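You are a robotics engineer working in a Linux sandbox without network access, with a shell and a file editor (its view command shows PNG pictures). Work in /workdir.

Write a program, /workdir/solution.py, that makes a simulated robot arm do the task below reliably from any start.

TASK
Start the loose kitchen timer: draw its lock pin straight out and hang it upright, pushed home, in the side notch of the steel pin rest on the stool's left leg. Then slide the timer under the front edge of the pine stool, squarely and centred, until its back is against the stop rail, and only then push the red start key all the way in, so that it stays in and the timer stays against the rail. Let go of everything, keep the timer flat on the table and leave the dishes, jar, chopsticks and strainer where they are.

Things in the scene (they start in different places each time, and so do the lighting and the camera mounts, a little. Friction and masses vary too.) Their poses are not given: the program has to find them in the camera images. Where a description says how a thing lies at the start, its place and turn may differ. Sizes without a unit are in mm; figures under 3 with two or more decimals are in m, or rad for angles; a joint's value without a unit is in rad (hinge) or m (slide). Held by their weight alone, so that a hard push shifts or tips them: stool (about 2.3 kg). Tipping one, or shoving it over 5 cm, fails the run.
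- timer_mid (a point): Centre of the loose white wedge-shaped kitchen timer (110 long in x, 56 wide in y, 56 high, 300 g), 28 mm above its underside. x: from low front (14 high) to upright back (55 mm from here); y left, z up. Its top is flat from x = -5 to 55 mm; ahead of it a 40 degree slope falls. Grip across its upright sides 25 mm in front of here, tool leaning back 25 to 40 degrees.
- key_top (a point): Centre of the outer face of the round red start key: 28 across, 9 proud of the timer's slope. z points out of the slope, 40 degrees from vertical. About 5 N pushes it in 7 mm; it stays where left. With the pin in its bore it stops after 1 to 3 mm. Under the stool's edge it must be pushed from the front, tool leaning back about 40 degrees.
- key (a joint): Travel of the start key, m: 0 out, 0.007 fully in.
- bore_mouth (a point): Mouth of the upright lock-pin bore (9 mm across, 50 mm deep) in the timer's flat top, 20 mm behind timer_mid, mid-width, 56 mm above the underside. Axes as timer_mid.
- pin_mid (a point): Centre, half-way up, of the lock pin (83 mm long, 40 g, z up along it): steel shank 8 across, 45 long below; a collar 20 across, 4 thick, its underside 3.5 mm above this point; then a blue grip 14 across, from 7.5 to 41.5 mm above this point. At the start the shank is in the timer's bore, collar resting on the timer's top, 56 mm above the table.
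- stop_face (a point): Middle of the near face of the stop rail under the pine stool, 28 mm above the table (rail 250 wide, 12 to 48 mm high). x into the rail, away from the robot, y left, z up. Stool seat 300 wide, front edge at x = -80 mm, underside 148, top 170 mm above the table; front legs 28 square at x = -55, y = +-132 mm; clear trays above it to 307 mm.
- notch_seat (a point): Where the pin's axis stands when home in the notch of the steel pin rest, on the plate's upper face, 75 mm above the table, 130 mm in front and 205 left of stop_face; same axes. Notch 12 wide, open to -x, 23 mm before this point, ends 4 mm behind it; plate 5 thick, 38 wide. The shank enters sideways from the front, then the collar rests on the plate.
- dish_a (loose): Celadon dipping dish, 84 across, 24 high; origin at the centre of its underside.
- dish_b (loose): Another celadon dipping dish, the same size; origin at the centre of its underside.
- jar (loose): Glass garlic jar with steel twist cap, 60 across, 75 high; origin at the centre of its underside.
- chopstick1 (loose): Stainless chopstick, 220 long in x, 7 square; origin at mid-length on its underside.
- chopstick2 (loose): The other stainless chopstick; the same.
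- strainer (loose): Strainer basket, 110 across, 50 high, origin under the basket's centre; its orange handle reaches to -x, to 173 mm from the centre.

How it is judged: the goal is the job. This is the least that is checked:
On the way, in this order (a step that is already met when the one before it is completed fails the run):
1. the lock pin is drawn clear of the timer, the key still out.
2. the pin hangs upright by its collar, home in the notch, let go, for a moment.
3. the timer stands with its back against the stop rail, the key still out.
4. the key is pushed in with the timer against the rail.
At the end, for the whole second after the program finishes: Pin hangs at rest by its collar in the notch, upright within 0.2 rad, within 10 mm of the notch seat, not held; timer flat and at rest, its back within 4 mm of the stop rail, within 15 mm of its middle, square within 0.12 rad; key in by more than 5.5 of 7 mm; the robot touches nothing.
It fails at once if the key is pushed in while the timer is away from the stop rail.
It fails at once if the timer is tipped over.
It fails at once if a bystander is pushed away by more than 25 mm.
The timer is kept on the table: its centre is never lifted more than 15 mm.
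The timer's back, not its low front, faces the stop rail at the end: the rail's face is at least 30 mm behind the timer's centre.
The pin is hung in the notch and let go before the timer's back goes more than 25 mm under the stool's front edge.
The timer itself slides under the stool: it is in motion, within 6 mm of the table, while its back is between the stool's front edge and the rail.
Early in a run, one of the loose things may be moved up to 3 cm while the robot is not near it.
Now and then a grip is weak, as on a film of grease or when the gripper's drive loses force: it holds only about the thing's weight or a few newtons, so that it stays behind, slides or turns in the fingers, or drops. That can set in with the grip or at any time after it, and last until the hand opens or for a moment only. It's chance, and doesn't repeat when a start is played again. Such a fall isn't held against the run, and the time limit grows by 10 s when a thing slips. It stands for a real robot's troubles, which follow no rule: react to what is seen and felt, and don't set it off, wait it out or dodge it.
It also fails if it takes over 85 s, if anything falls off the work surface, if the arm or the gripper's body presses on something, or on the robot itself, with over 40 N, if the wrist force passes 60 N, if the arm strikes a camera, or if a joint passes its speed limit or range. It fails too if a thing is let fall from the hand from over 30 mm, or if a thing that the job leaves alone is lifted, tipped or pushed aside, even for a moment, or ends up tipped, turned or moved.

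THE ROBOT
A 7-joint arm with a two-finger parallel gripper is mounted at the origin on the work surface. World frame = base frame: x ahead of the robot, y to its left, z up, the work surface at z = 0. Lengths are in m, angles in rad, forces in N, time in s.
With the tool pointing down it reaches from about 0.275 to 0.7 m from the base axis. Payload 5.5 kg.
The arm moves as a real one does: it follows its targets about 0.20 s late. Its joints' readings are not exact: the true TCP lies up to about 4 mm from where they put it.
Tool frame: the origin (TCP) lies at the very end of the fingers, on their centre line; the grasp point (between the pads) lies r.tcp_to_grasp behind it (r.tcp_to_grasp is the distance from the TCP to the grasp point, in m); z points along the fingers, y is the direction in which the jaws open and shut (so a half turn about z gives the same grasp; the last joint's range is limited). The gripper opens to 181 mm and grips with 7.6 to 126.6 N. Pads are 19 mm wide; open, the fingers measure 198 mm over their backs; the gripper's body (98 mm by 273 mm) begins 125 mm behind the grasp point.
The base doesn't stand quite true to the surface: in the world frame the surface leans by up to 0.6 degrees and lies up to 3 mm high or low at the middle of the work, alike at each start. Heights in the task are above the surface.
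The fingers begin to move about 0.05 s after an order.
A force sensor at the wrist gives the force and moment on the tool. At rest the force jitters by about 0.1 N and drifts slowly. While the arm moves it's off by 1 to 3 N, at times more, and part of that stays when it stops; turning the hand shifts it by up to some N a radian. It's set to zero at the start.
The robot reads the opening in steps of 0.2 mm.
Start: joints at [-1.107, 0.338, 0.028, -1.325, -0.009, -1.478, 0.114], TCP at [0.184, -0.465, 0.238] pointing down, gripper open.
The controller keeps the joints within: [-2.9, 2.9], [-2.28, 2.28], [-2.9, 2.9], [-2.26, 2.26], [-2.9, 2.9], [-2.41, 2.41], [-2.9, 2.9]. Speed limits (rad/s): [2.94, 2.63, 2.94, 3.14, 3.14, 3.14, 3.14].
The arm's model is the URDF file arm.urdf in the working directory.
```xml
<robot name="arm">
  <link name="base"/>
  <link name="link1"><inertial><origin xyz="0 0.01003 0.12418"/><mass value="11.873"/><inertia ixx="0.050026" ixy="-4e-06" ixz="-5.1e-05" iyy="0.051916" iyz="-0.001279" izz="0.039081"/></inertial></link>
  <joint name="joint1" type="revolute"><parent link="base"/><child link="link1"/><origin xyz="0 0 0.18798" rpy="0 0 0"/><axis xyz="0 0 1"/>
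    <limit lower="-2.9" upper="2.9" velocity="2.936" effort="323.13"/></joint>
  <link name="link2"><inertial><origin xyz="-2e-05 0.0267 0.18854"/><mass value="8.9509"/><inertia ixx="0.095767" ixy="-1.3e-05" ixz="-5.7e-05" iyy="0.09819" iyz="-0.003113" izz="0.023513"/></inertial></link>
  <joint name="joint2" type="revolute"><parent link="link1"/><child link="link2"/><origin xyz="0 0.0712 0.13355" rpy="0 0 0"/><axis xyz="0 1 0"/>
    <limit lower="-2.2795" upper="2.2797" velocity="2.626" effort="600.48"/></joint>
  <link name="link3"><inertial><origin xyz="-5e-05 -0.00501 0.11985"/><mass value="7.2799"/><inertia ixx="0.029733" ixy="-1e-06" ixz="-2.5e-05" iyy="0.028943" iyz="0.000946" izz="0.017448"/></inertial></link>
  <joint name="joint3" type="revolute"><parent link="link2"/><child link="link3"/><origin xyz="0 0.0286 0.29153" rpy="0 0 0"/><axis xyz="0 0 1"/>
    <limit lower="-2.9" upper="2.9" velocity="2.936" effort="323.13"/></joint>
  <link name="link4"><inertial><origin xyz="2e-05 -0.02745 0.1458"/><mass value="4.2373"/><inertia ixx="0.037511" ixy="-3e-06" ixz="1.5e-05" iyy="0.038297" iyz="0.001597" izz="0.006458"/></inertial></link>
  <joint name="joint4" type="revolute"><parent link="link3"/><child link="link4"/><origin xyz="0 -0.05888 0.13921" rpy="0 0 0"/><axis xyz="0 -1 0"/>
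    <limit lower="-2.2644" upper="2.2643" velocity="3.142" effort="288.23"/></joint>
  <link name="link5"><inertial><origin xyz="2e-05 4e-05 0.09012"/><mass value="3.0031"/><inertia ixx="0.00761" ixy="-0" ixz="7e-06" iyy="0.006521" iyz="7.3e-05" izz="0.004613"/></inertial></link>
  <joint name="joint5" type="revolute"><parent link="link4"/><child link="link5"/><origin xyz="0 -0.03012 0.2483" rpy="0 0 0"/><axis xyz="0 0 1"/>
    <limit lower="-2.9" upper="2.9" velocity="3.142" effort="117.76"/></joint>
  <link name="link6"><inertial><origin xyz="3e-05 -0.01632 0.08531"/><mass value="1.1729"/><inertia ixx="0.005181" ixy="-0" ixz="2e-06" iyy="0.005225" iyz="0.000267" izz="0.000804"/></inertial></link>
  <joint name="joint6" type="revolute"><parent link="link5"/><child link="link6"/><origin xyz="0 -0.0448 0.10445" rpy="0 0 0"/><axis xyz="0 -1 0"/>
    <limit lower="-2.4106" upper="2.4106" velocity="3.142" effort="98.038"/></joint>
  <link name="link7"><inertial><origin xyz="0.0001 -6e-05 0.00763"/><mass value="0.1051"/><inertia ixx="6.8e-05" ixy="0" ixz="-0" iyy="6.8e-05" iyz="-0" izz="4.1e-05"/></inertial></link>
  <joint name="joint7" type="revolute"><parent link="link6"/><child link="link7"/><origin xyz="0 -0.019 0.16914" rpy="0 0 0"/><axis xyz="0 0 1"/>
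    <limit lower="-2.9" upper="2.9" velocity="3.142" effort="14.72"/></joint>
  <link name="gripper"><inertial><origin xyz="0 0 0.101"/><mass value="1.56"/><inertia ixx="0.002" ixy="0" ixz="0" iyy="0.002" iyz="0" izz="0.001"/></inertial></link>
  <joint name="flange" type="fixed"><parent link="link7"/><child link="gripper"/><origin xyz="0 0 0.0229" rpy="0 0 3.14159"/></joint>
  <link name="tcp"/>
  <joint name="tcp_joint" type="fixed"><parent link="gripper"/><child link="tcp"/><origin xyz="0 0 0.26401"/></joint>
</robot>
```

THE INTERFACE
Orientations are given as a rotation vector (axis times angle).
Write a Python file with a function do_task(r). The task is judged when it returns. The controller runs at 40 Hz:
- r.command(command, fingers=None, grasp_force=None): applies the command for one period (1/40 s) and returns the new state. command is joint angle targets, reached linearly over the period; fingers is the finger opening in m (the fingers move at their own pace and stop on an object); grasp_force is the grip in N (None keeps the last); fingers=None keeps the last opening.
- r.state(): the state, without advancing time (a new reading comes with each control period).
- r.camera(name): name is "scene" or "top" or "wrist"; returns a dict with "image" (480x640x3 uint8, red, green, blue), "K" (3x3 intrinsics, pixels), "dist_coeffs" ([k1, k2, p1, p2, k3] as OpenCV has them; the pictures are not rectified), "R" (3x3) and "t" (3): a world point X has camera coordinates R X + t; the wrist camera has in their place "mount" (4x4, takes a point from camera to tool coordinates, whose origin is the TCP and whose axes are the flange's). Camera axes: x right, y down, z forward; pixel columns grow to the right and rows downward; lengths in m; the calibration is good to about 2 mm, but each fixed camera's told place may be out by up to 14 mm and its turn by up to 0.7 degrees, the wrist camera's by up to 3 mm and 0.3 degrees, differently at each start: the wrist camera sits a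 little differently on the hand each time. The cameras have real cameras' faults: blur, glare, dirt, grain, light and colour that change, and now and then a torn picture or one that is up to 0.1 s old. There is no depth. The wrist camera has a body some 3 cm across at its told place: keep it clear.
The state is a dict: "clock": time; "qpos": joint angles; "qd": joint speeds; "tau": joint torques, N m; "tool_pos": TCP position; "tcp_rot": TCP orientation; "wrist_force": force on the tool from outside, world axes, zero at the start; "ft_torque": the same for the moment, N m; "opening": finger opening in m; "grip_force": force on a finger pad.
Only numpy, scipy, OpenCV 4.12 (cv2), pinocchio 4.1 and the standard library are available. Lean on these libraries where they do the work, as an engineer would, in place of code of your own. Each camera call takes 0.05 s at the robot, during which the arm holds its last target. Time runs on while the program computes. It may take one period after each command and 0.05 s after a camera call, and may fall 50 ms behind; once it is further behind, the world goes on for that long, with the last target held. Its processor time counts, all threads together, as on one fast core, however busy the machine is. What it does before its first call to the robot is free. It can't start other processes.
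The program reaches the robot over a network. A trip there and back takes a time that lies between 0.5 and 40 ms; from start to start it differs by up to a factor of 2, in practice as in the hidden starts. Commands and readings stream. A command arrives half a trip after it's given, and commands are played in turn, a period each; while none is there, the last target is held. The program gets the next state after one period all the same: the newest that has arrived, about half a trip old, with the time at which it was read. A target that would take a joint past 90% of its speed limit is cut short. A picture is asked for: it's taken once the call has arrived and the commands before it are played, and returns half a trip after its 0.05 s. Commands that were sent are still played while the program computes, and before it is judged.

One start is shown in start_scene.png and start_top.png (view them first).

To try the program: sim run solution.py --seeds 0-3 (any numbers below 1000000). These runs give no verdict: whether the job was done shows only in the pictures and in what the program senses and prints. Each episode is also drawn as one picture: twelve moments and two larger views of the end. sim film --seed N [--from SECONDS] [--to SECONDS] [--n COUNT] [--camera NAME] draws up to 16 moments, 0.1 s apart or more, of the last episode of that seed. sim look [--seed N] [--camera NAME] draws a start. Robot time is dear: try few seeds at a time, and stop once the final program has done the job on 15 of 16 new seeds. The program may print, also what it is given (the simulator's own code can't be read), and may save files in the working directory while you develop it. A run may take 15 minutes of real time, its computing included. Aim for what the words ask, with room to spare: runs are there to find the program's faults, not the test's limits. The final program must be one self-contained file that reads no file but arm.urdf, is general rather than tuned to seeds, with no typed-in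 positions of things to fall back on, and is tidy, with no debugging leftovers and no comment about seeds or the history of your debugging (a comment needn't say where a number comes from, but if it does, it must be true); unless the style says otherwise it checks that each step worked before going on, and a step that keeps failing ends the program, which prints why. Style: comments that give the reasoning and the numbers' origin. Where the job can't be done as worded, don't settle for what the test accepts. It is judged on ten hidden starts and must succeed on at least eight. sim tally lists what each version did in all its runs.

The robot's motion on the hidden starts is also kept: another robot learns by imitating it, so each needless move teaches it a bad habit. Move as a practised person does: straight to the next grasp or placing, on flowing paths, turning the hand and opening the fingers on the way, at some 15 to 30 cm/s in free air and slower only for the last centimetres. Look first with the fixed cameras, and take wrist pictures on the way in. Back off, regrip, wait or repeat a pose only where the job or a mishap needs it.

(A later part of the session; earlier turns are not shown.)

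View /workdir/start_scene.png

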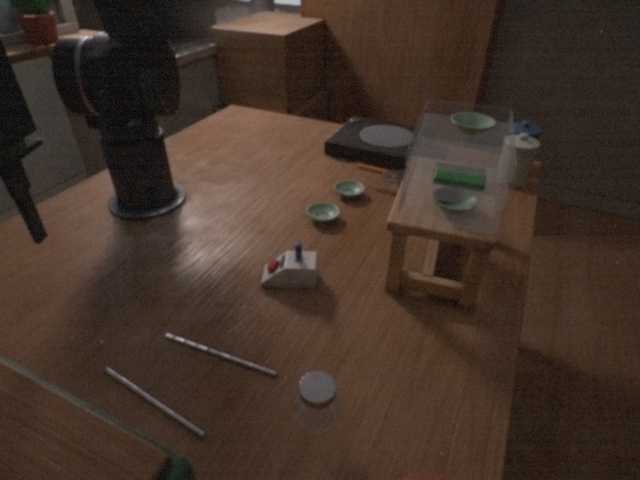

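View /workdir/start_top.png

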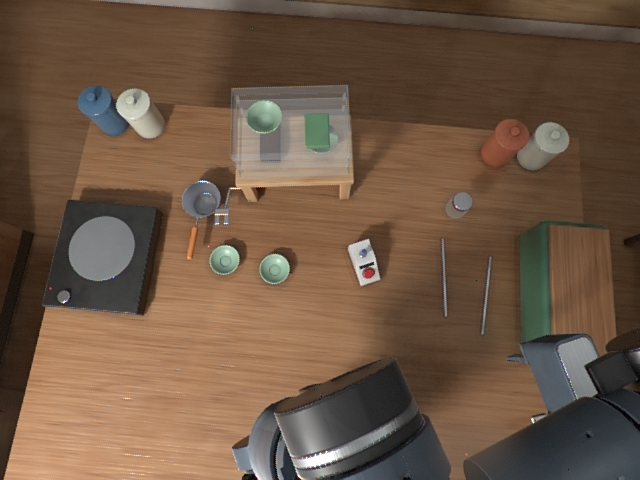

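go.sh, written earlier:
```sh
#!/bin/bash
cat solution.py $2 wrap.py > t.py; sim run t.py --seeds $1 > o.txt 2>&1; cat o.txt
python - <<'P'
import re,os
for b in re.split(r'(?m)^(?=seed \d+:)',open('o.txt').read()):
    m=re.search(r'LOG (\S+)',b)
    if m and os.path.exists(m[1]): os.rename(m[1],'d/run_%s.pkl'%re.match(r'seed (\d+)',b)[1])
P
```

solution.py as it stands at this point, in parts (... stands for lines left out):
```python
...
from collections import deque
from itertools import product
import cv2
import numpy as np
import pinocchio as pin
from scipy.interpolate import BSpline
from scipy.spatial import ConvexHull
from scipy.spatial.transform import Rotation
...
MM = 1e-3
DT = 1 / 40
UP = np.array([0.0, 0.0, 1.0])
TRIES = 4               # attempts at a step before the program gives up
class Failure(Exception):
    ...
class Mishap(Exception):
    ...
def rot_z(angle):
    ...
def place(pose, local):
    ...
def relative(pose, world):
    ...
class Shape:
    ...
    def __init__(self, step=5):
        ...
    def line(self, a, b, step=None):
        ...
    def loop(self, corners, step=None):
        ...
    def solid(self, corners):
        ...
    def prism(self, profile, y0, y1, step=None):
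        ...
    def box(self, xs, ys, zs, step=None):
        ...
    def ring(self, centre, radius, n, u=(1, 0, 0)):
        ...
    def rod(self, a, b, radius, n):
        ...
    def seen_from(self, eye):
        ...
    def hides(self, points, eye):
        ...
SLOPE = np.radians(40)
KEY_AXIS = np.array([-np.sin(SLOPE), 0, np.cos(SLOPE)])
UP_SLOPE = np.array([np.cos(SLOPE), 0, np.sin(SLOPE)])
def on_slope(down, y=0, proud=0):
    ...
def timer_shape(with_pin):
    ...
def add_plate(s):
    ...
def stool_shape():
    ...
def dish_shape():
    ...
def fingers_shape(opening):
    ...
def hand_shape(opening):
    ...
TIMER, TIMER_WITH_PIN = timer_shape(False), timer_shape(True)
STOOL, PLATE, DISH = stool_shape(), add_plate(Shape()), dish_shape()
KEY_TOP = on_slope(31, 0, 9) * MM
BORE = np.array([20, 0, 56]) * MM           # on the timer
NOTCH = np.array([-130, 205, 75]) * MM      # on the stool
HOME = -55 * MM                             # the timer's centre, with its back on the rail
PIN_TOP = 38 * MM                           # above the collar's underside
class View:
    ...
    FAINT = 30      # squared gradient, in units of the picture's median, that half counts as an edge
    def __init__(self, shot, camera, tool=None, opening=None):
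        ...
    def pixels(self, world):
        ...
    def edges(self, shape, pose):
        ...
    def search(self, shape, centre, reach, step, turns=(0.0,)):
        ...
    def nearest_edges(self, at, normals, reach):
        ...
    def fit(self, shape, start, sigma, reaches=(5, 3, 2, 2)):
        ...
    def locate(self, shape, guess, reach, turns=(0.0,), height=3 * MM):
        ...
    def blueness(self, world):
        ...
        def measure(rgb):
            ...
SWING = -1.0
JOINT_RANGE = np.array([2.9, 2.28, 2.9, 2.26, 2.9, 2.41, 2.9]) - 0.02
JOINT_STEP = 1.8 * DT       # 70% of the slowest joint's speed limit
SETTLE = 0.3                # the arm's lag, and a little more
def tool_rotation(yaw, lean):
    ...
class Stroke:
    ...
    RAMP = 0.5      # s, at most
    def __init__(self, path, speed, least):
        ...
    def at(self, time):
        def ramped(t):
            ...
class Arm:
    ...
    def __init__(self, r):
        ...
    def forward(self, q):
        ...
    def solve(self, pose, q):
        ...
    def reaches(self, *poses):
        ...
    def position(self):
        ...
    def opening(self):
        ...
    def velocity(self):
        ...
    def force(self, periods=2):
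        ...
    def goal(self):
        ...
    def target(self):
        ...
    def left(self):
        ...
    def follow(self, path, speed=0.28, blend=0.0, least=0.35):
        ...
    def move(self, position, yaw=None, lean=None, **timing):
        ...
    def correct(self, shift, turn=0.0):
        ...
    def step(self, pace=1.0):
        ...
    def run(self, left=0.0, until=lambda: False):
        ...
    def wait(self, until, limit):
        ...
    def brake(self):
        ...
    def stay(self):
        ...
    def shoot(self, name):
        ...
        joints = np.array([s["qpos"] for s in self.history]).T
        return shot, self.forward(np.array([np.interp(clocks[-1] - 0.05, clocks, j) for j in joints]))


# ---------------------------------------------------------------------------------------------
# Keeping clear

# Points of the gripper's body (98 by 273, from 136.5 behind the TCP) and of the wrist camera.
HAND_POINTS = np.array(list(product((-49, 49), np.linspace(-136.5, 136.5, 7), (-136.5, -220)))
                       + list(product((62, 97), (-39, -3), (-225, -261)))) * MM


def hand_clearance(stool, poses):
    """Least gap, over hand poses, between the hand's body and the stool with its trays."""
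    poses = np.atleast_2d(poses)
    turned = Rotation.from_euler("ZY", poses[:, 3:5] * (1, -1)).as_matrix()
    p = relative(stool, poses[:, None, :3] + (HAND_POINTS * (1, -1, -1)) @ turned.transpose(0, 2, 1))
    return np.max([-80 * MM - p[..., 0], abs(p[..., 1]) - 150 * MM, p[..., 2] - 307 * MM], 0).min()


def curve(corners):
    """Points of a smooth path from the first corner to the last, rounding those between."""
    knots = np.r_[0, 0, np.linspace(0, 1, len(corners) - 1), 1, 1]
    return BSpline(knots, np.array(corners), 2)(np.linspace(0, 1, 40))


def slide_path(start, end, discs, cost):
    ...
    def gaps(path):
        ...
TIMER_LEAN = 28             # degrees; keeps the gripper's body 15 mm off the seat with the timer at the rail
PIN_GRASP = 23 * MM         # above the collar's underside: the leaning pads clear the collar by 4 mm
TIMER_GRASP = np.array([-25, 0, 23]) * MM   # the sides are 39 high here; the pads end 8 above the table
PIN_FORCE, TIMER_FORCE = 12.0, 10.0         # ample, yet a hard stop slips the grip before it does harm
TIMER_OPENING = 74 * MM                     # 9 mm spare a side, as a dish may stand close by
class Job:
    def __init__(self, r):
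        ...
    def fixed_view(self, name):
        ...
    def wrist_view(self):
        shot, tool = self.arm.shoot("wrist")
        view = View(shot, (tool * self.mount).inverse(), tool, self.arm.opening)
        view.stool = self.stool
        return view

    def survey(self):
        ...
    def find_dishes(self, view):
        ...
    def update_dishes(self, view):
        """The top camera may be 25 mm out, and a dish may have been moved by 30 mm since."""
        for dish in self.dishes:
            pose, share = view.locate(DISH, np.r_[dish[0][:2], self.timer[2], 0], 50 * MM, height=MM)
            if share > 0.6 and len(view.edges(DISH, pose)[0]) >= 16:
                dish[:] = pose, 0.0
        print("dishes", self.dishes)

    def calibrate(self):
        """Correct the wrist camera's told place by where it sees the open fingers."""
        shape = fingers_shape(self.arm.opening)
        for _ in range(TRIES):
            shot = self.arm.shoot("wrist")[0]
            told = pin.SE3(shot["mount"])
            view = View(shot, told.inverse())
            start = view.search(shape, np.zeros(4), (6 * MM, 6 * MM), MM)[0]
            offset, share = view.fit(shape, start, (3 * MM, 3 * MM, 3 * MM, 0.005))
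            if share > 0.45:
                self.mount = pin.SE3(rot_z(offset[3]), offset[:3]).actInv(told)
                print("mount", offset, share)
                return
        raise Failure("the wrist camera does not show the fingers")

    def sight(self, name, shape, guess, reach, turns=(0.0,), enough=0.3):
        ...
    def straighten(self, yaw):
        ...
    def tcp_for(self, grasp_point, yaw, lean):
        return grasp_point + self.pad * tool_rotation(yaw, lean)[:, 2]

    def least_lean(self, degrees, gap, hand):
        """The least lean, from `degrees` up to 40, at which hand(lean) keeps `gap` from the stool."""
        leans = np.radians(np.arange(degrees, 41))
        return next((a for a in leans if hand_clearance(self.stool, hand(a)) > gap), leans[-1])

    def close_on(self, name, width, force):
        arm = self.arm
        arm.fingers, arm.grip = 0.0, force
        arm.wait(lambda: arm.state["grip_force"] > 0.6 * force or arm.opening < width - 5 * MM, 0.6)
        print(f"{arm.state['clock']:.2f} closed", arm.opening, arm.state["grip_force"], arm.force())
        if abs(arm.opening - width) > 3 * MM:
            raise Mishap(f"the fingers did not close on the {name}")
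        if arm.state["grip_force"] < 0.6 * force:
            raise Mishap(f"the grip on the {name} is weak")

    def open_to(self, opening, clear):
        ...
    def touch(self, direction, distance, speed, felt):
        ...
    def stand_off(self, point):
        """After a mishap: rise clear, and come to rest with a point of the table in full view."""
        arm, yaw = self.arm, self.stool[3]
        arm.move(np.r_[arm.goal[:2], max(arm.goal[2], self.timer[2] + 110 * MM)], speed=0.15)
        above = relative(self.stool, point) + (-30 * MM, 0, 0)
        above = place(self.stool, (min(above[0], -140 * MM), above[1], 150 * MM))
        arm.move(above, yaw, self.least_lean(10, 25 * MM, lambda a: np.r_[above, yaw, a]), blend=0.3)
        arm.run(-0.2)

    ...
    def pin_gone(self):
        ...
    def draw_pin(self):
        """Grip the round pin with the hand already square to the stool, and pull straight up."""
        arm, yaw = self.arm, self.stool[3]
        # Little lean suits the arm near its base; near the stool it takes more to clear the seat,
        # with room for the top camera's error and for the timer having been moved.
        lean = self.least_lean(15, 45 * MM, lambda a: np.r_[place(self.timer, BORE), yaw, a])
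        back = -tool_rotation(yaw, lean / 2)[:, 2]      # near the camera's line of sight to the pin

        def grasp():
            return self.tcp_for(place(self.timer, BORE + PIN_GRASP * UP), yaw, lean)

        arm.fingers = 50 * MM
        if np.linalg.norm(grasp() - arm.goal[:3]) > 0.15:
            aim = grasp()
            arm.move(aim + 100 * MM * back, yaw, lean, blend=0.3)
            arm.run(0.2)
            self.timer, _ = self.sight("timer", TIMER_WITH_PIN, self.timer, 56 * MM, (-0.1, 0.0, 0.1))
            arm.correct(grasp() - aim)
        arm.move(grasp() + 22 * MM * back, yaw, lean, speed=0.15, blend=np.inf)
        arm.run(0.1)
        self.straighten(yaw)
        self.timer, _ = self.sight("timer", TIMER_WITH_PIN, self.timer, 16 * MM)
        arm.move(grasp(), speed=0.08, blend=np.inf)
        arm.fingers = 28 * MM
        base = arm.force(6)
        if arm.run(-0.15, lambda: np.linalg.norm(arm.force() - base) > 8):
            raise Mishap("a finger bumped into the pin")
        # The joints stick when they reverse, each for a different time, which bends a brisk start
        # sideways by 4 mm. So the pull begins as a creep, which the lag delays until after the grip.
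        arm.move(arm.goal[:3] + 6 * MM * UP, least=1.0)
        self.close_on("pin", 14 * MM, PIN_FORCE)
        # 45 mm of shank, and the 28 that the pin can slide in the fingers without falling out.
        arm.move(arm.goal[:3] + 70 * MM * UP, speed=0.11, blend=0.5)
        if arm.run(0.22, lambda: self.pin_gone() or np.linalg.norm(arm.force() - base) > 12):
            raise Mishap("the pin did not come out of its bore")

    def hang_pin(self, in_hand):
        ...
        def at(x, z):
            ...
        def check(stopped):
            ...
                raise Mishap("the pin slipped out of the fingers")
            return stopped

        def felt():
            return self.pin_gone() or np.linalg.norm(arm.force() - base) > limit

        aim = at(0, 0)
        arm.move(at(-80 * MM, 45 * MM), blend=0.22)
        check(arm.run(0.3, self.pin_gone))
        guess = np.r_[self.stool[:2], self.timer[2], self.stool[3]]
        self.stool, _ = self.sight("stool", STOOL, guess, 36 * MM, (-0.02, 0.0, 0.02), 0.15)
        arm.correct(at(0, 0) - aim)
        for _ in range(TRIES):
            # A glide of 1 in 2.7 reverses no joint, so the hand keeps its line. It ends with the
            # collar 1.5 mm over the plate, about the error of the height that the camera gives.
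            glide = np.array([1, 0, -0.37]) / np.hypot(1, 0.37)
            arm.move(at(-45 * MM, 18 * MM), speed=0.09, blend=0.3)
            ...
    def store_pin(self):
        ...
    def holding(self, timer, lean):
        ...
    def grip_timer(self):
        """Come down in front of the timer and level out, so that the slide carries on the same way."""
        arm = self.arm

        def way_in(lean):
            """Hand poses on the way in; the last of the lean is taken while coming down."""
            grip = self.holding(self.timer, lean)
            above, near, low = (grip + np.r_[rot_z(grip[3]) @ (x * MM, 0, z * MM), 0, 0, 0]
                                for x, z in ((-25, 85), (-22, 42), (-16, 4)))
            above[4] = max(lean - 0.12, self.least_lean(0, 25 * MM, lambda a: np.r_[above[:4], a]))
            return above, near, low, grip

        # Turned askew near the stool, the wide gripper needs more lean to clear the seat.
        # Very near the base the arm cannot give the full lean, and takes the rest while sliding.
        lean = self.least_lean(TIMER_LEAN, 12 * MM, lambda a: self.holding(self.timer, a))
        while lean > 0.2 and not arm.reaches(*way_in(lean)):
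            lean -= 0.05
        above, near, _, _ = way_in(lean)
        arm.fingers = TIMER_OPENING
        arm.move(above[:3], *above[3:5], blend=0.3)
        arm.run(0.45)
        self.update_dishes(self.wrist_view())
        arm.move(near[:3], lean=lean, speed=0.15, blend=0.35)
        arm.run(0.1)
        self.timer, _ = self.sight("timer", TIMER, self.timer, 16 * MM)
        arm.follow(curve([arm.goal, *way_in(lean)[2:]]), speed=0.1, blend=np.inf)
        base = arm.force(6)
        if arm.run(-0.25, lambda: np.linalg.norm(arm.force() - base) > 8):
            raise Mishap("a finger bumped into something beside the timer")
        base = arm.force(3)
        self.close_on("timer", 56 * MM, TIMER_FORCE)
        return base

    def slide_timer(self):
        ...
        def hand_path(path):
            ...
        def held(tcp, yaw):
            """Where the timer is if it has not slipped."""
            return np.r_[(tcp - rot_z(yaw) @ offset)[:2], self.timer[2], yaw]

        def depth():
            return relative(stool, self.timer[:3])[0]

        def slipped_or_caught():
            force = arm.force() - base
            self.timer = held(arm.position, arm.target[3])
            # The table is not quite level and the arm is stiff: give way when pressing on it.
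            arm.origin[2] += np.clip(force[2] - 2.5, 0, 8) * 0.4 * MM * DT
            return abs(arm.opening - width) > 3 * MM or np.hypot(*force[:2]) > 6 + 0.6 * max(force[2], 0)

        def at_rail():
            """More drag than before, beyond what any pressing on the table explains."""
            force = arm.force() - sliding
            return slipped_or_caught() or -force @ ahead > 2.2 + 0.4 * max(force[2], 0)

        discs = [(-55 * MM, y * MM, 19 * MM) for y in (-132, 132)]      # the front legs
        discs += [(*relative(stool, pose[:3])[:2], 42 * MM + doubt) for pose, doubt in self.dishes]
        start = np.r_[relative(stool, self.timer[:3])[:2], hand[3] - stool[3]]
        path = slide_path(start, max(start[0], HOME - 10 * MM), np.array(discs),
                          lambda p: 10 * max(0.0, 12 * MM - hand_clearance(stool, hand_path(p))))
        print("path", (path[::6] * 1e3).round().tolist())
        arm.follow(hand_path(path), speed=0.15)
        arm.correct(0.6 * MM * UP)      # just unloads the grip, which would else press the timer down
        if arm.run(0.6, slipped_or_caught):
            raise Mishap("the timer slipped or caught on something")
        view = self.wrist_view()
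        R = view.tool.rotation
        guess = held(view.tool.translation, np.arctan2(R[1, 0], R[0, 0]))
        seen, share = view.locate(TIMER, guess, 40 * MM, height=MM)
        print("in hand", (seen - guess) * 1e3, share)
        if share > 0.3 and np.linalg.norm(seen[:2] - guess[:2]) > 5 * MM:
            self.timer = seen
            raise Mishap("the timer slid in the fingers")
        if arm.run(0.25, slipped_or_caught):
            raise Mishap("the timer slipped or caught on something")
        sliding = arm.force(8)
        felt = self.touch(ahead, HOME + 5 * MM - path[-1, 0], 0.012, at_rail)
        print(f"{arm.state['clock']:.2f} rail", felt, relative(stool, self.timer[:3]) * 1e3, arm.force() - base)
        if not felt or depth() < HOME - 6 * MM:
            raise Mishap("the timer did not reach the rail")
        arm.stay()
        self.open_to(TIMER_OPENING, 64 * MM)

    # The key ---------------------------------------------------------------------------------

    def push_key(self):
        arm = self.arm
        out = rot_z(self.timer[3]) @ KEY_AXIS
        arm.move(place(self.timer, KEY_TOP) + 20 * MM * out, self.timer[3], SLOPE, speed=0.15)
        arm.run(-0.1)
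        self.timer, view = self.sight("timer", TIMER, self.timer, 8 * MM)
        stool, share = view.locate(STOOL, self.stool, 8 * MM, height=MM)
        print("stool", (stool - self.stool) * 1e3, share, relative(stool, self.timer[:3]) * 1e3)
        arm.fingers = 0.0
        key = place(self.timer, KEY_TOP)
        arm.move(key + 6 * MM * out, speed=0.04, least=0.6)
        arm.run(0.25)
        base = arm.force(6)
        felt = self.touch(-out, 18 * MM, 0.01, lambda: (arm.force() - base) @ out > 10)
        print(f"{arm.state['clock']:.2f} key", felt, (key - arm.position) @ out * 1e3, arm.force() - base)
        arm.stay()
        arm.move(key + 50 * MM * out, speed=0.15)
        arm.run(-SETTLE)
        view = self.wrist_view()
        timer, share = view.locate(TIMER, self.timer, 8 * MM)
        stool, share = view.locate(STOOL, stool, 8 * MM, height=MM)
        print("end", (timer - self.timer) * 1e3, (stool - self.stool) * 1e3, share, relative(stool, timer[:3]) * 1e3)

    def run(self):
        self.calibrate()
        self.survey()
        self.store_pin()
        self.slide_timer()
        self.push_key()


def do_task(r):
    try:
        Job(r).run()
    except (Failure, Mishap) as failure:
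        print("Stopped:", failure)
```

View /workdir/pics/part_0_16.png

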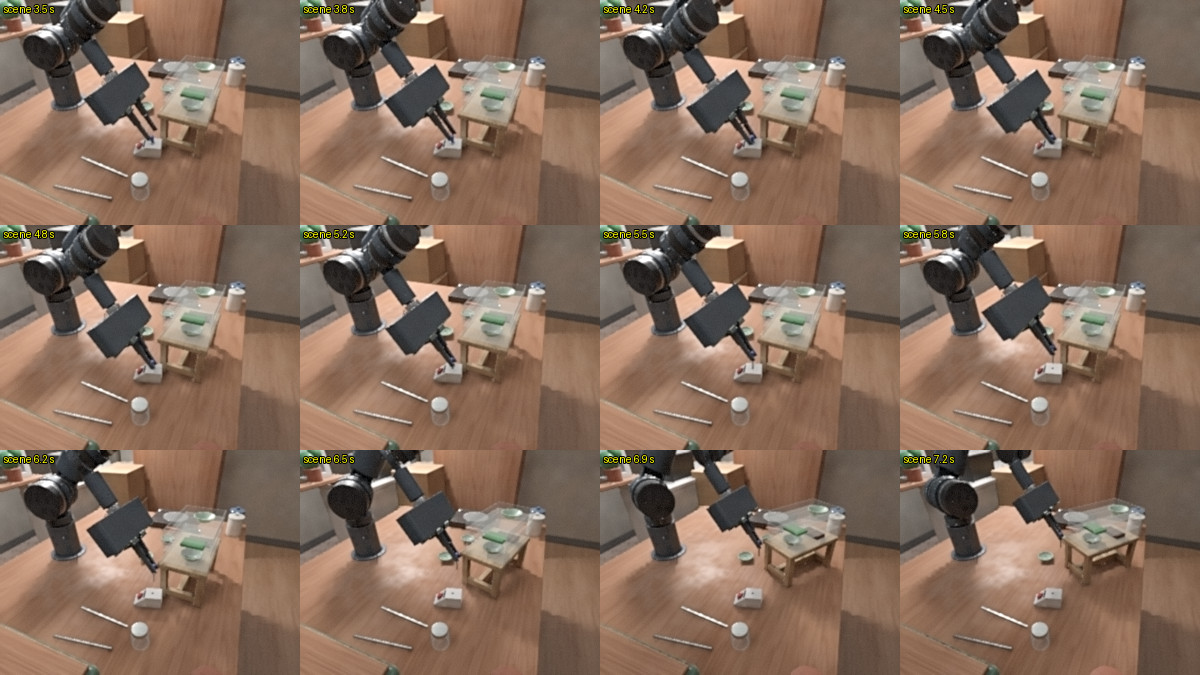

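```bash
cd /workdir; cat > ed.py <<'E'
class Ed:
    def __init__(s,f='solution.py'): s.f=f;s.s=open(f).read()
    def rep(s,a,b):
        assert s.s.count(a)==1,(s.s.count(a),a);s.s=s.s.replace(a,b)
    def between(s,a,b,new):
        i=s.s.index(a);j=s.s.index(b,i);s.s=s.s[:i]+new+s.s[j:]
    def save(s): open(s.f,'w').write(s.s)
E
python - <<'E'
from ed import Ed
e=Ed()
e.between("# Points of the gripper's body","def curve(",'''# In the tool frame: the gripper's body (98 by 273, from 136.5 behind the TCP) with the wrist
# camera, and the fingers with whatever pin they hold.
BODY = np.array(list(product((-49, 49), np.linspace(-136.5, 136.5, 7), (-136.5, -220)))
                + list(product((62, 97), (-39, -3), (-225, -261)))) * MM
HAND = np.vstack([BODY, np.array(list(product((-18, 18), (-35, 35), (10, -70)))) * MM])


def clearance(stool, poses, points=BODY):
    """Least gap, over hand poses, between points of the hand and a box round the stool and its trays."""
    poses = np.atleast_2d(poses)
    turned = Rotation.from_euler("ZY", poses[:, 3:5] * (1, -1)).as_matrix()
    p = relative(stool, poses[:, None, :3] + (points * (1, -1, -1)) @ turned.transpose(0, 2, 1))
    return np.max([-80 * MM - p[..., 0], abs(p[..., 1]) - 150 * MM, p[..., 2] - 307 * MM], 0).min()


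''')
e.s=e.s.replace("hand_clearance(","clearance(")
e.rep('''    def close_on(self''','''    def travel(self, position, yaw=None, lean=None, blend=0.3):
        """A move through free air: straight, or bowed back from the stool as little as is needed."""
        start = self.arm.goal
        end = np.r_[position, start[3] if yaw is None else yaw, start[4] if lean is None else lean, SWING]
        back = np.r_[-rot_z(self.stool[3])[:, 0], 0, 0, 0]
        wanted = min(25 * MM, clearance(self.stool, [start, end], HAND) - 2 * MM)
        for bow, share in product((0, 40 * MM, 80 * MM, 120 * MM), (0.5, 0.85, 0.15, 0.0)):
            path = curve([start, start + share * (end - start) + bow * back, end])
            if clearance(self.stool, path, HAND) >= wanted:
                break
        print("travel", bow, share, clearance(self.stool, path, HAND))
        self.arm.follow(path, blend=blend)

    def close_on(self''')
e.rep("arm.move(above, yaw, self.least_lean(10, 25 * MM, lambda a: np.r_[above, yaw, a]), blend=0.3)","self.travel(above, yaw, self.least_lean(10, 25 * MM, lambda a: np.r_[above, yaw, a]))")
e.rep("arm.move(aim + 100 * MM * back, yaw, lean, blend=0.3)","self.travel(aim + 100 * MM * back, yaw, lean)")
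e.rep('''            self.timer, _ = self.sight("timer", TIMER_WITH_PIN, self.timer, 56 * MM, (-0.1, 0.0, 0.1))
            arm.correct(grasp() - aim)
''','''            self.timer, view = self.sight("timer", TIMER_WITH_PIN, self.timer, 64 * MM, (-0.1, 0.0, 0.1))
            arm.correct(grasp() - aim)
            # The top camera is out by about as much for the stool, which shows here if it is near.
            self.stool[:3] += grasp() - aim
            self.update_stool(view, 36 * MM)
''')
e.rep("        view.stool = self.stool\n","        view.stool = self.stool.copy()\n")
e.rep('''    def calibrate(self''','''    def update_stool(self, view, reach):
        """Refit the stool if enough of it shows; its height is taken from the timer's."""
        pose, share = view.locate(STOOL, np.r_[self.stool[:2], self.timer[2], self.stool[3]], reach, height=0.3 * MM)
        print("stool", (pose - self.stool) * 1e3, round(share, 2), len(view.edges(STOOL, pose)[0]))
        if share > 0.17 and len(view.edges(STOOL, pose)[0]) > 60:
            self.stool = pose

    def calibrate(self''')
e.rep("arm.move(at(-80 * MM, 45 * MM), blend=0.22)","self.travel(at(-80 * MM, 45 * MM), blend=0.22)")
e.rep("guess, 36 * MM, (-0.02, 0.0, 0.02), 0.15)","guess, 48 * MM, (-0.02, 0.0, 0.02), 0.15)")
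e.rep("arm.move(above[:3], *above[3:5], blend=0.3)","self.travel(above[:3], *above[3:5])")
e.between("        if arm.run(-0.15, lambda: np.linalg","        if arm.run(0.22,",'''        if arm.run(-0.1, lambda: np.linalg.norm(arm.force() - base) > 8):
            raise Mishap("a finger bumped into the pin")
        # The joints stick when they reverse, each for a different time, which bends a brisk start
        # sideways by 4 mm. A 3 mm nudge frees them while the fingers close; then comes the pull.
        arm.move(arm.goal[:3] + 3 * MM * UP, least=0.15)
        arm.move(arm.goal[:3] + 3 * MM * UP, least=0.7)
        self.close_on("pin", 14 * MM, PIN_FORCE)
        # 45 mm of shank, and the 28 that the pin can slide in the fingers without falling out.
        arm.move(arm.goal[:3] + 72 * MM * UP, speed=0.11, blend=0.4)
''')
e.between("        def slipped_or_caught():","        discs = [",'''        def slipped_or_caught(sink=3.0):
            force = arm.force() - base
            self.timer = held(arm.position, arm.target[3])
            # The table is not quite level and the arm is stiff. To keep the timer lightly on it,
            # rise when pressing it down and sink when carrying its weight.
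            arm.origin[2] += np.clip(force[2], -sink, 8) * 0.5 * MM * DT
            return abs(arm.opening - width) > 3 * MM or np.hypot(*force[:2]) > 6 + 0.6 * max(force[2], 0)

        def drag(periods):
            """Force against the slide, less the friction of any pressing on the table."""
            force = arm.force(periods) - base
            return -force @ ahead - 0.25 * max(force[2], 0)

''')
e.rep("        arm.correct(0.6 * MM * UP)      # just unloads the grip, which would else press the timer down\n","")
e.between("        if arm.run(0.25, slipped_or_caught):","        print(f\"{arm.state['clock']:.2f} rail",'''        if arm.run(0.25, lambda: slipped_or_caught(0)):
            raise Mishap("the timer slipped or caught on something")
        # The stool itself gives way at about 5 N, so the rail is known by half of that.
        sliding = drag(8)
        felt = self.touch(ahead, HOME + 4 * MM - path[-1, 0], 0.012,
                          lambda: slipped_or_caught(0) or drag(3) > sliding + 2.5)
''')
e.rep("depth() < HOME - 6 * MM","depth() < HOME - 7 * MM")
e.between("    def push_key(self):","def do_task",'''    def off_rail(self):
        """How the timer lies short of home, by the pictures, or None if it is there."""
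        x, y, _ = relative(self.stool, self.timer[:3])
        turn = self.timer[3] - self.stool[3]
        print("gap", round((HOME - x) / MM, 1), round(y / MM, 1), round(turn, 3))
        if HOME - x > 3.5 * MM or abs(y) > 10 * MM or abs(turn) > 0.07:
            return f"{(HOME - x) / MM:.0f} mm from the rail, {y / MM:.0f} mm off centre, turned by {turn:.2f}"
        return None

    def face_key(self):
        """Rise to just before the key, fingers still open, and see that the timer is home."""
        self.arm.move(place(self.timer, KEY_TOP + 20 * MM * KEY_AXIS), self.timer[3], SLOPE, speed=0.15)
        self.arm.run(-0.1)
        self.timer, view = self.sight("timer", TIMER, self.timer, 12 * MM)
        self.update_stool(view, 12 * MM)
        fault = self.off_rail()
        if fault:
            raise Mishap(f"the timer is {fault}")

    def park_timer(self):
        for _ in range(TRIES):
            try:
                self.slide_timer()
                return self.face_key()
            except Mishap as mishap:
                print(f"Gripping the timer again: {mishap}.")
                self.arm.brake()
                self.open_to(TIMER_OPENING + 10 * MM, TIMER_OPENING)
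                behind = self.timer - np.r_[rot_z(self.timer[3])[:, 0] * 40 * MM, 0]
                self.stand_off(behind[:3])
                self.timer, view = self.sight("timer", TIMER, behind, 100 * MM, np.arange(-4, 5) * 0.1)
                self.update_stool(view, 24 * MM)
        raise Failure("the timer could not be brought to the rail")

    def push_key(self):
        """Push along the key's axis with shut fingers: 5 N for 7 mm, then a hard stop."""
        arm, first = self.arm, None
        arm.fingers = 0.0
        for _ in range(TRIES):
            key, out = place(self.timer, KEY_TOP), rot_z(self.timer[3]) @ KEY_AXIS
            arm.move(key + 6 * MM * out, speed=0.04, least=0.6)
            arm.run(0.25)
            base = arm.force(6)

            def pushing(force):
                return lambda: (arm.force() - base) @ out > force

            if self.touch(-out, 14 * MM, 0.014, pushing(2.2)) and first is None:
                first = arm.position
            stopped = self.touch(-out, 11 * MM, 0.007, pushing(9.5))
            # Contact is noticed up to 1 mm late, so 5.8 mm felt is the whole stroke.
            travel = 0.0 if first is None else (first - arm.position) @ out
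            print(f"{arm.state['clock']:.2f} key", stopped, travel * 1e3, (key - arm.position) @ out * 1e3, arm.force() - base)
            arm.stay()
            arm.move(key + 50 * MM * out, speed=0.15)
            arm.run(-0.15)
            self.timer, view = self.sight("timer", TIMER, self.timer, 8 * MM)
            self.update_stool(view, 8 * MM)
            fault = self.off_rail()
            if fault:
                raise Failure(f"after the push the timer is {fault}")
            if stopped and travel > 5.8 * MM:
                return
            print(f"Pushing again: the key went in by only {travel / MM:.1f} mm.")
        raise Failure("the key does not go all the way in")

    def run(self):
        self.calibrate()
        self.survey()
        self.store_pin()
        self.park_timer()
        self.push_key()
        print("Done: the pin hangs in its notch, the timer is against the rail and the key is in.")


''')
e.save()
E
./go.sh 16,1,2,11 | cut -c1-200
```

```text
seed 16: ran (23.21 s, 0.26 s of it while the program computed)
  peaks (forces smoothed over 0.04 s; joint_speed as a share of its limit): {'wrist_N': 34.01, 'joint_speed': 0.54}
  printed:
    mount [-0.002 -0.001 -0.002  0.003] 0.8855540775396521
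    survey {'timer': (array([ 0.585, -0.213,  0.   ,  0.284]), 0.7108509545147678), 'stool': (array([ 0.701,  0.004, -0.   , -0.04 ]), 0.4768703514105711)} [[array([0.494, 0.312, 0.   , 0.   ]), 0.02]
    travel 0 0.5 0.02960212301673648
    2.48 timer [ 588.3 -204.5    0.9  302.5] [ 2.9  8.3  0.9 18.4] 0.52 [176. 105. -40.]
    stool [ -5.55  -16.982   0.057  -1.668] 0.28 124
    3.48 timer [ 590.4 -204.4    1.3  286.9] [  2.2   0.    0.4 -15.6] 0.61 [ 20.  -4. -94.]
    4.36 closed 0.013687999999999999 11.968488246202469 [0.433 0.38  0.216]
    travel 0.12 0.0 0.006067458082190114
    7.64 stool [704.3  -5.6   2.1 -35.4] [ 5.7 -1.   0.8  6. ] 0.39 [ 10. 266.   3.]
    8.63 stool [702.6  -7.3   1.7 -45.7] [ -1.7  -1.8  -0.5 -10.3] 0.42 [ 42.  -6. -32.]
    10.51 home [-2.592  0.033  2.44 ] [-2.386  0.154  0.722]
    hung 1.0093521699003238
    travel 0 0.5 0.0376827531075896
    dishes [[array([0.494, 0.312, 0.   , 0.   ]), 0.02], [array([ 0.446,  0.079,  0.   , -0.   ]), 0.02]]
    13.42 timer [ 589.8 -203.2    2.9  284.1] [-0.6  1.3  1.6 -2.8] 0.69 [  -8.  -21. -124.]
    14.87 closed 0.055931999999999996 9.962953256908804 [-1.781  1.862  5.397]
    path [[-104.0, -201.0, 330.0], [-142.0, -179.0, 235.0], [-148.0, -115.0, 133.0], [-132.0, -38.0, 44.0], [-119.0, -2.0, 3.0], [-105.0, 0.0, 0.0], [-81.0, 0.0, 0.0]]
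    in hand [ 2.457 -0.255  0.266 -9.558] 0.5376726396963153
    17.77 rail True [-60.56    0.128   1.232] [-5.076 -0.233 -4.176]
    18.83 timer [642.6  -3.5   4.7 -47.7] [ 0.5  0.9  1.8 -2. ] 0.58 [-19.  -7.  32.]
    stool [-3.688  0.589  2.988  4.04 ] 0.2 147
    gap 1.4 0.9 -0.006
    20.81 key True 6.529271145707991 9.302588825681363 [-7.377  0.632 10.552]
    21.84 timer [642.5  -3.6   6.  -48.1] [-0.1 -0.1  1.3 -0.5] 0.68 [-31. -11.  -4.]
    stool [-0.452 -0.851  1.327 -4.974] 0.17 173
    gap 1.4 0.8 -0.006
    Done: the pin hangs in its notch, the timer is against the rail and the key is in.
    LOG d/run_0.52571.pkl
seed 1: ran (24.27 s, 0.2 s of it while the program computed)
  peaks (forces smoothed over 0.04 s; joint_speed as a share of its limit): {'wrist_N': 21.94, 'joint_speed': 0.42}
  printed:
    mount [-0.002 -0.003 -0.001 -0.001] 0.8714984836267575
    survey {'timer': (array([ 0.569, -0.197,  0.   ,  0.318]), 0.7053417989063354), 'stool': (array([ 0.692,  0.106, -0.   ,  0.002]), 0.6752416328945969)} [[array([0.388, 0.33 , 0.   , 0.   ]), 0.02]
    travel 0 0.5 0.06477098017288417
    2.47 timer [ 574.8 -220.1    0.9  338.7] [  6.1 -23.    0.9  20.7] 0.41 [169. 113. -40.]
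    stool [ 6.197  1.135  0.175 -4.573] 0.24 119
    3.48 timer [ 575.9 -219.9    1.6  325.6] [  1.1   0.2   0.7 -13.1] 0.54 [ 14.  -6. -96.]
    4.33 closed 0.013687999999999999 11.991716623306274 [-0.064  0.713  0.256]
    travel 0.04 0.5 0.03296764586768687
    7.67 stool [731.1  76.3   2.8  14.5] [26.8 -8.2  1.2 16.6] 0.39 [-21. 265.  -6.]
    8.78 stool [729.5  75.2   3.2   6.7] [-1.6 -1.1  0.4 -7.8] 0.33 [ 40.  -3. -32.]
    10.83 home [-0.707 -0.067  1.607] [-3.228  0.36   0.334]
    hung 1.04469087187429
    travel 0 0.5 0.05686886013215274
    dishes [[array([0.388, 0.33 , 0.   , 0.   ]), 0.02], [array([ 0.394,  0.154,  0.   , -0.   ]), 0.02]]
    14.07 timer [ 575.1 -221.1   -0.7  320.1] [-0.8 -1.2 -2.3 -5.6] 0.65 [  -8.  -23. -125.]
    15.57 closed 0.055931999999999996 9.97676221735901 [-1.568  1.722  2.064]
    path [[-156.0, -295.0, 313.0], [-162.0, -201.0, 177.0], [-152.0, -111.0, 83.0], [-134.0, -36.0, 27.0], [-119.0, -2.0, 2.0], [-105.0, 0.0, 0.0], [-81.0, 0.0, 0.0]]
    in hand [ 3.196  0.887  0.114 11.523] 0.3610521803132299
    19.11 rail True [-58.859   0.235  -3.93 ] [-5.767 -0.198 -1.719]
    20.19 timer [673.3  75.5   0.7   8.6] [2.7 0.5 1.4 1.8] 0.44 [-16.  -8.  27.]
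    stool [-2.847 -0.163 -2.552 -3.036] 0.17 150
    gap -1.7 0.7 0.005
    21.97 key True 6.853073926850857 4.9153720081434376 [-10.675  -1.082   9.88 ]
    22.96 timer [674.1  75.3   1.3   9.4] [ 0.8 -0.2  0.6  0.9] 0.5 [-25. -15.  -1.]
    stool [ 1.819 -2.229  0.619  3.053] 0.23 176
    gap -0.7 2.8 0.003
    Done: the pin hangs in its notch, the timer is against the rail and the key is in.
    LOG d/run_0.52073.pkl
seed 2: ran (21.33 s, 0.22 s of it while the program computed)
  peaks (forces smoothed over 0.04 s; joint_speed as a share of its limit): {'wrist_N': 34.23, 'joint_speed': 0.42}
  printed:
    mount [-0.003 -0.    -0.     0.003] 0.7918478330434582
    survey {'timer': (array([ 0.594, -0.081,  0.   , -0.235]), 0.615254552210333), 'stool': (array([ 0.73 , -0.078,  0.   , -0.132]), 0.31026669248939104)} [[array([0.435, 0.271, 0.   , 0.   ]), 0.02]
    travel 0 0.5 0.0311040973951672
    2.77 timer [ 577.8  -86.9    1.3 -205.3] [-16.2  -6.2   1.3  29.4] 0.59 [168. 141. -30.]
    stool [16.493  8.562 -0.033 14.472] 0.34 137
    3.77 timer [ 577.8  -85.5    2.6 -205.6] [-0.   1.4  1.3 -0.3] 0.61 [ 16.  -8. -93.]
    4.59 closed 0.013687999999999999 11.9678395986557 [0.22  0.407 0.218]
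    travel 0 0.5 0.023960527953448163
    6.97 stool [ 728.8  -73.5    2.9 -123.7] [-1.3  1.7  0.3 -5.8] 0.3 [-59. 266. -16.]
    7.95 stool [ 728.9  -73.1    4.6 -121.7] [0.1 0.5 1.7 2.1] 0.4 [ 40.  -7. -33.]
    10.22 home [ 1.881 -0.188  0.745] [-2.559 -0.001  0.597]
    hung 0.8152985752475495
    travel 0 0.5 0.054890760111370104
    dishes [[array([0.435, 0.271, 0.   , 0.   ]), 0.02], [array([ 0.431,  0.114,  0.   , -0.   ]), 0.02]]
    12.45 timer [ 577.1  -85.6    3.5 -209.1] [-0.7 -0.1  0.9 -3.5] 0.69 [ -12.  -15. -124.]
    13.93 closed 0.056167999999999996 9.968114811490523 [-1.265 -0.035  2.49 ]
    path [[-149.0, -31.0, -87.0], [-141.0, -21.0, -49.0], [-134.0, -12.0, -23.0], [-127.0, -4.0, -8.0], [-119.0, -0.0, -0.0], [-105.0, 0.0, 0.0], [-81.0, 0.0, 0.0]]
    in hand [0.455 0.407 0.301 1.312] 0.4608553506066357
    15.96 rail True [-55.941   0.53   -1.103] [-6.206  1.349 -3.736]
    17.03 timer [ 673.8  -65.2    3.7 -123.7] [ 0.5  0.5  0.3 -2. ] 0.5 [-16.  -5.  27.]
    stool [-0.856  0.49  -0.86   1.632] 0.17 141
    gap 0.5 1.1 -0.002
    19.01 key True 7.126773330767991 7.800189637979615 [-10.338   1.432  15.516]
    20.02 timer [ 674.3  -65.5    4.  -123. ] [ 0.4 -0.3  0.3  0.7] 0.6 [-28.  -6.  -1.]
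    stool [-0.887 -3.027 -0.565 -3.734] 0.22 180
    gap -0.5 3.7 0.002
    Done: the pin hangs in its notch, the timer is against the rail and the key is in.
    LOG d/run_0.54137.pkl
seed 11: ran (23.81 s, 0.56 s of it while the program computed)
  peaks (forces smoothed over 0.04 s; joint_speed as a share of its limit): {'wrist_N': 27.91, 'joint_speed': 0.43}
  printed:
    mount [-0.003  0.001  0.     0.002] 0.816975898800356
    survey {'timer': (array([ 0.45 , -0.071,  0.   , -0.437]), 0.7161160357643155), 'stool': (array([ 0.727,  0.039, -0.   , -0.11 ]), 0.18994309496656436)} [[array([ 0.439,  0.296,  0.   , -0.   ]), 
    travel 0 0.5 0.13851676924159817
    3.00 timer [ 462.8  -74.1    0.6 -436. ] [12.6 -3.5  0.6  1.1] 0.49 [121. 169. -34.]
    stool [-34.962 -35.938   0.094  -0.708] 0.02 44
    4.01 timer [ 462.8  -72.8    1.7 -444.8] [ 0.   1.2  1.1 -8.7] 0.49 [  7.  -7. -90.]
    4.83 closed 0.013687999999999999 11.991438567638397 [0.068 0.133 0.47 ]
    travel 0 0.5 0.09156306097934859
    7.58 stool [ 734.    70.7    3.6 -133.8] [ -5.3  35.6   1.9 -23.6] 0.45 [ 56. 259. -11.]
    8.89 stool [ 734.7   71.7    4.4 -133.5] [0.7 1.  0.8 0.2] 0.47 [ 39.  -7. -33.]
    11.14 home [ 1.59  -0.048  0.757] [-2.585 -0.061  0.165]
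    hung 1.0788401324548746
    travel 0 0.5 0.05025431795005479
    dishes [[array([ 0.439,  0.296,  0.   , -0.   ]), 0.02], [array([ 0.382,  0.127,  0.   , -0.   ]), 0.02]]
    13.91 timer [ 463.2  -71.8    3.4 -435. ] [0.4 1.  1.7 9.8] 0.68 [ -22.  -18. -128.]
    15.33 closed 0.056167999999999996 14.81326441388319 [0.697 1.088 0.633]
    path [[-250.0, -178.0, -301.0], [-215.0, -122.0, -170.0], [-183.0, -67.0, -80.0], [-157.0, -22.0, -26.0], [-139.0, -1.0, -2.0], [-123.0, 0.0, 0.0], [-89.0, 0.0, 0.0]]
    in hand [ 1.451  0.417  0.417 -4.658] 0.48793349662573215
    18.39 rail True [-58.308   0.285  -1.025] [-8.43   1.896  1.243]
    19.45 timer [ 678.3   79.5    4.8 -144.8] [  1.4  -0.3   1.4 -11.2] 0.51 [-15.  -6.  26.]
    stool [-3.014 -2.899  0.386  3.27 ] 0.19 149
    gap -0.7 3.6 -0.015
    21.43 key True 7.071023918844673 8.328362200015395 [-9.275  0.941 12.155]
    22.45 timer [ 678.4   79.6    5.7 -141.5] [0.2 0.1 0.8 3.2] 0.61 [-22. -20.   6.]
    stool [0.313 0.207 0.838 3.11 ] 0.22 181
    gap -0.6 3.7 -0.014
    Done: the pin hangs in its notch, the timer is against the rail and the key is in.
    LOG d/run_0.51399.pkl
seed 1 drawn, picture: /workdir/pics/film_38_1.png
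seed 2 drawn, picture: /workdir/pics/film_38_2.png
seed 11 drawn, picture: /workdir/pics/film_38_11.png
seed 16 drawn, picture: /workdir/pics/film_38_16.png
4 run
```

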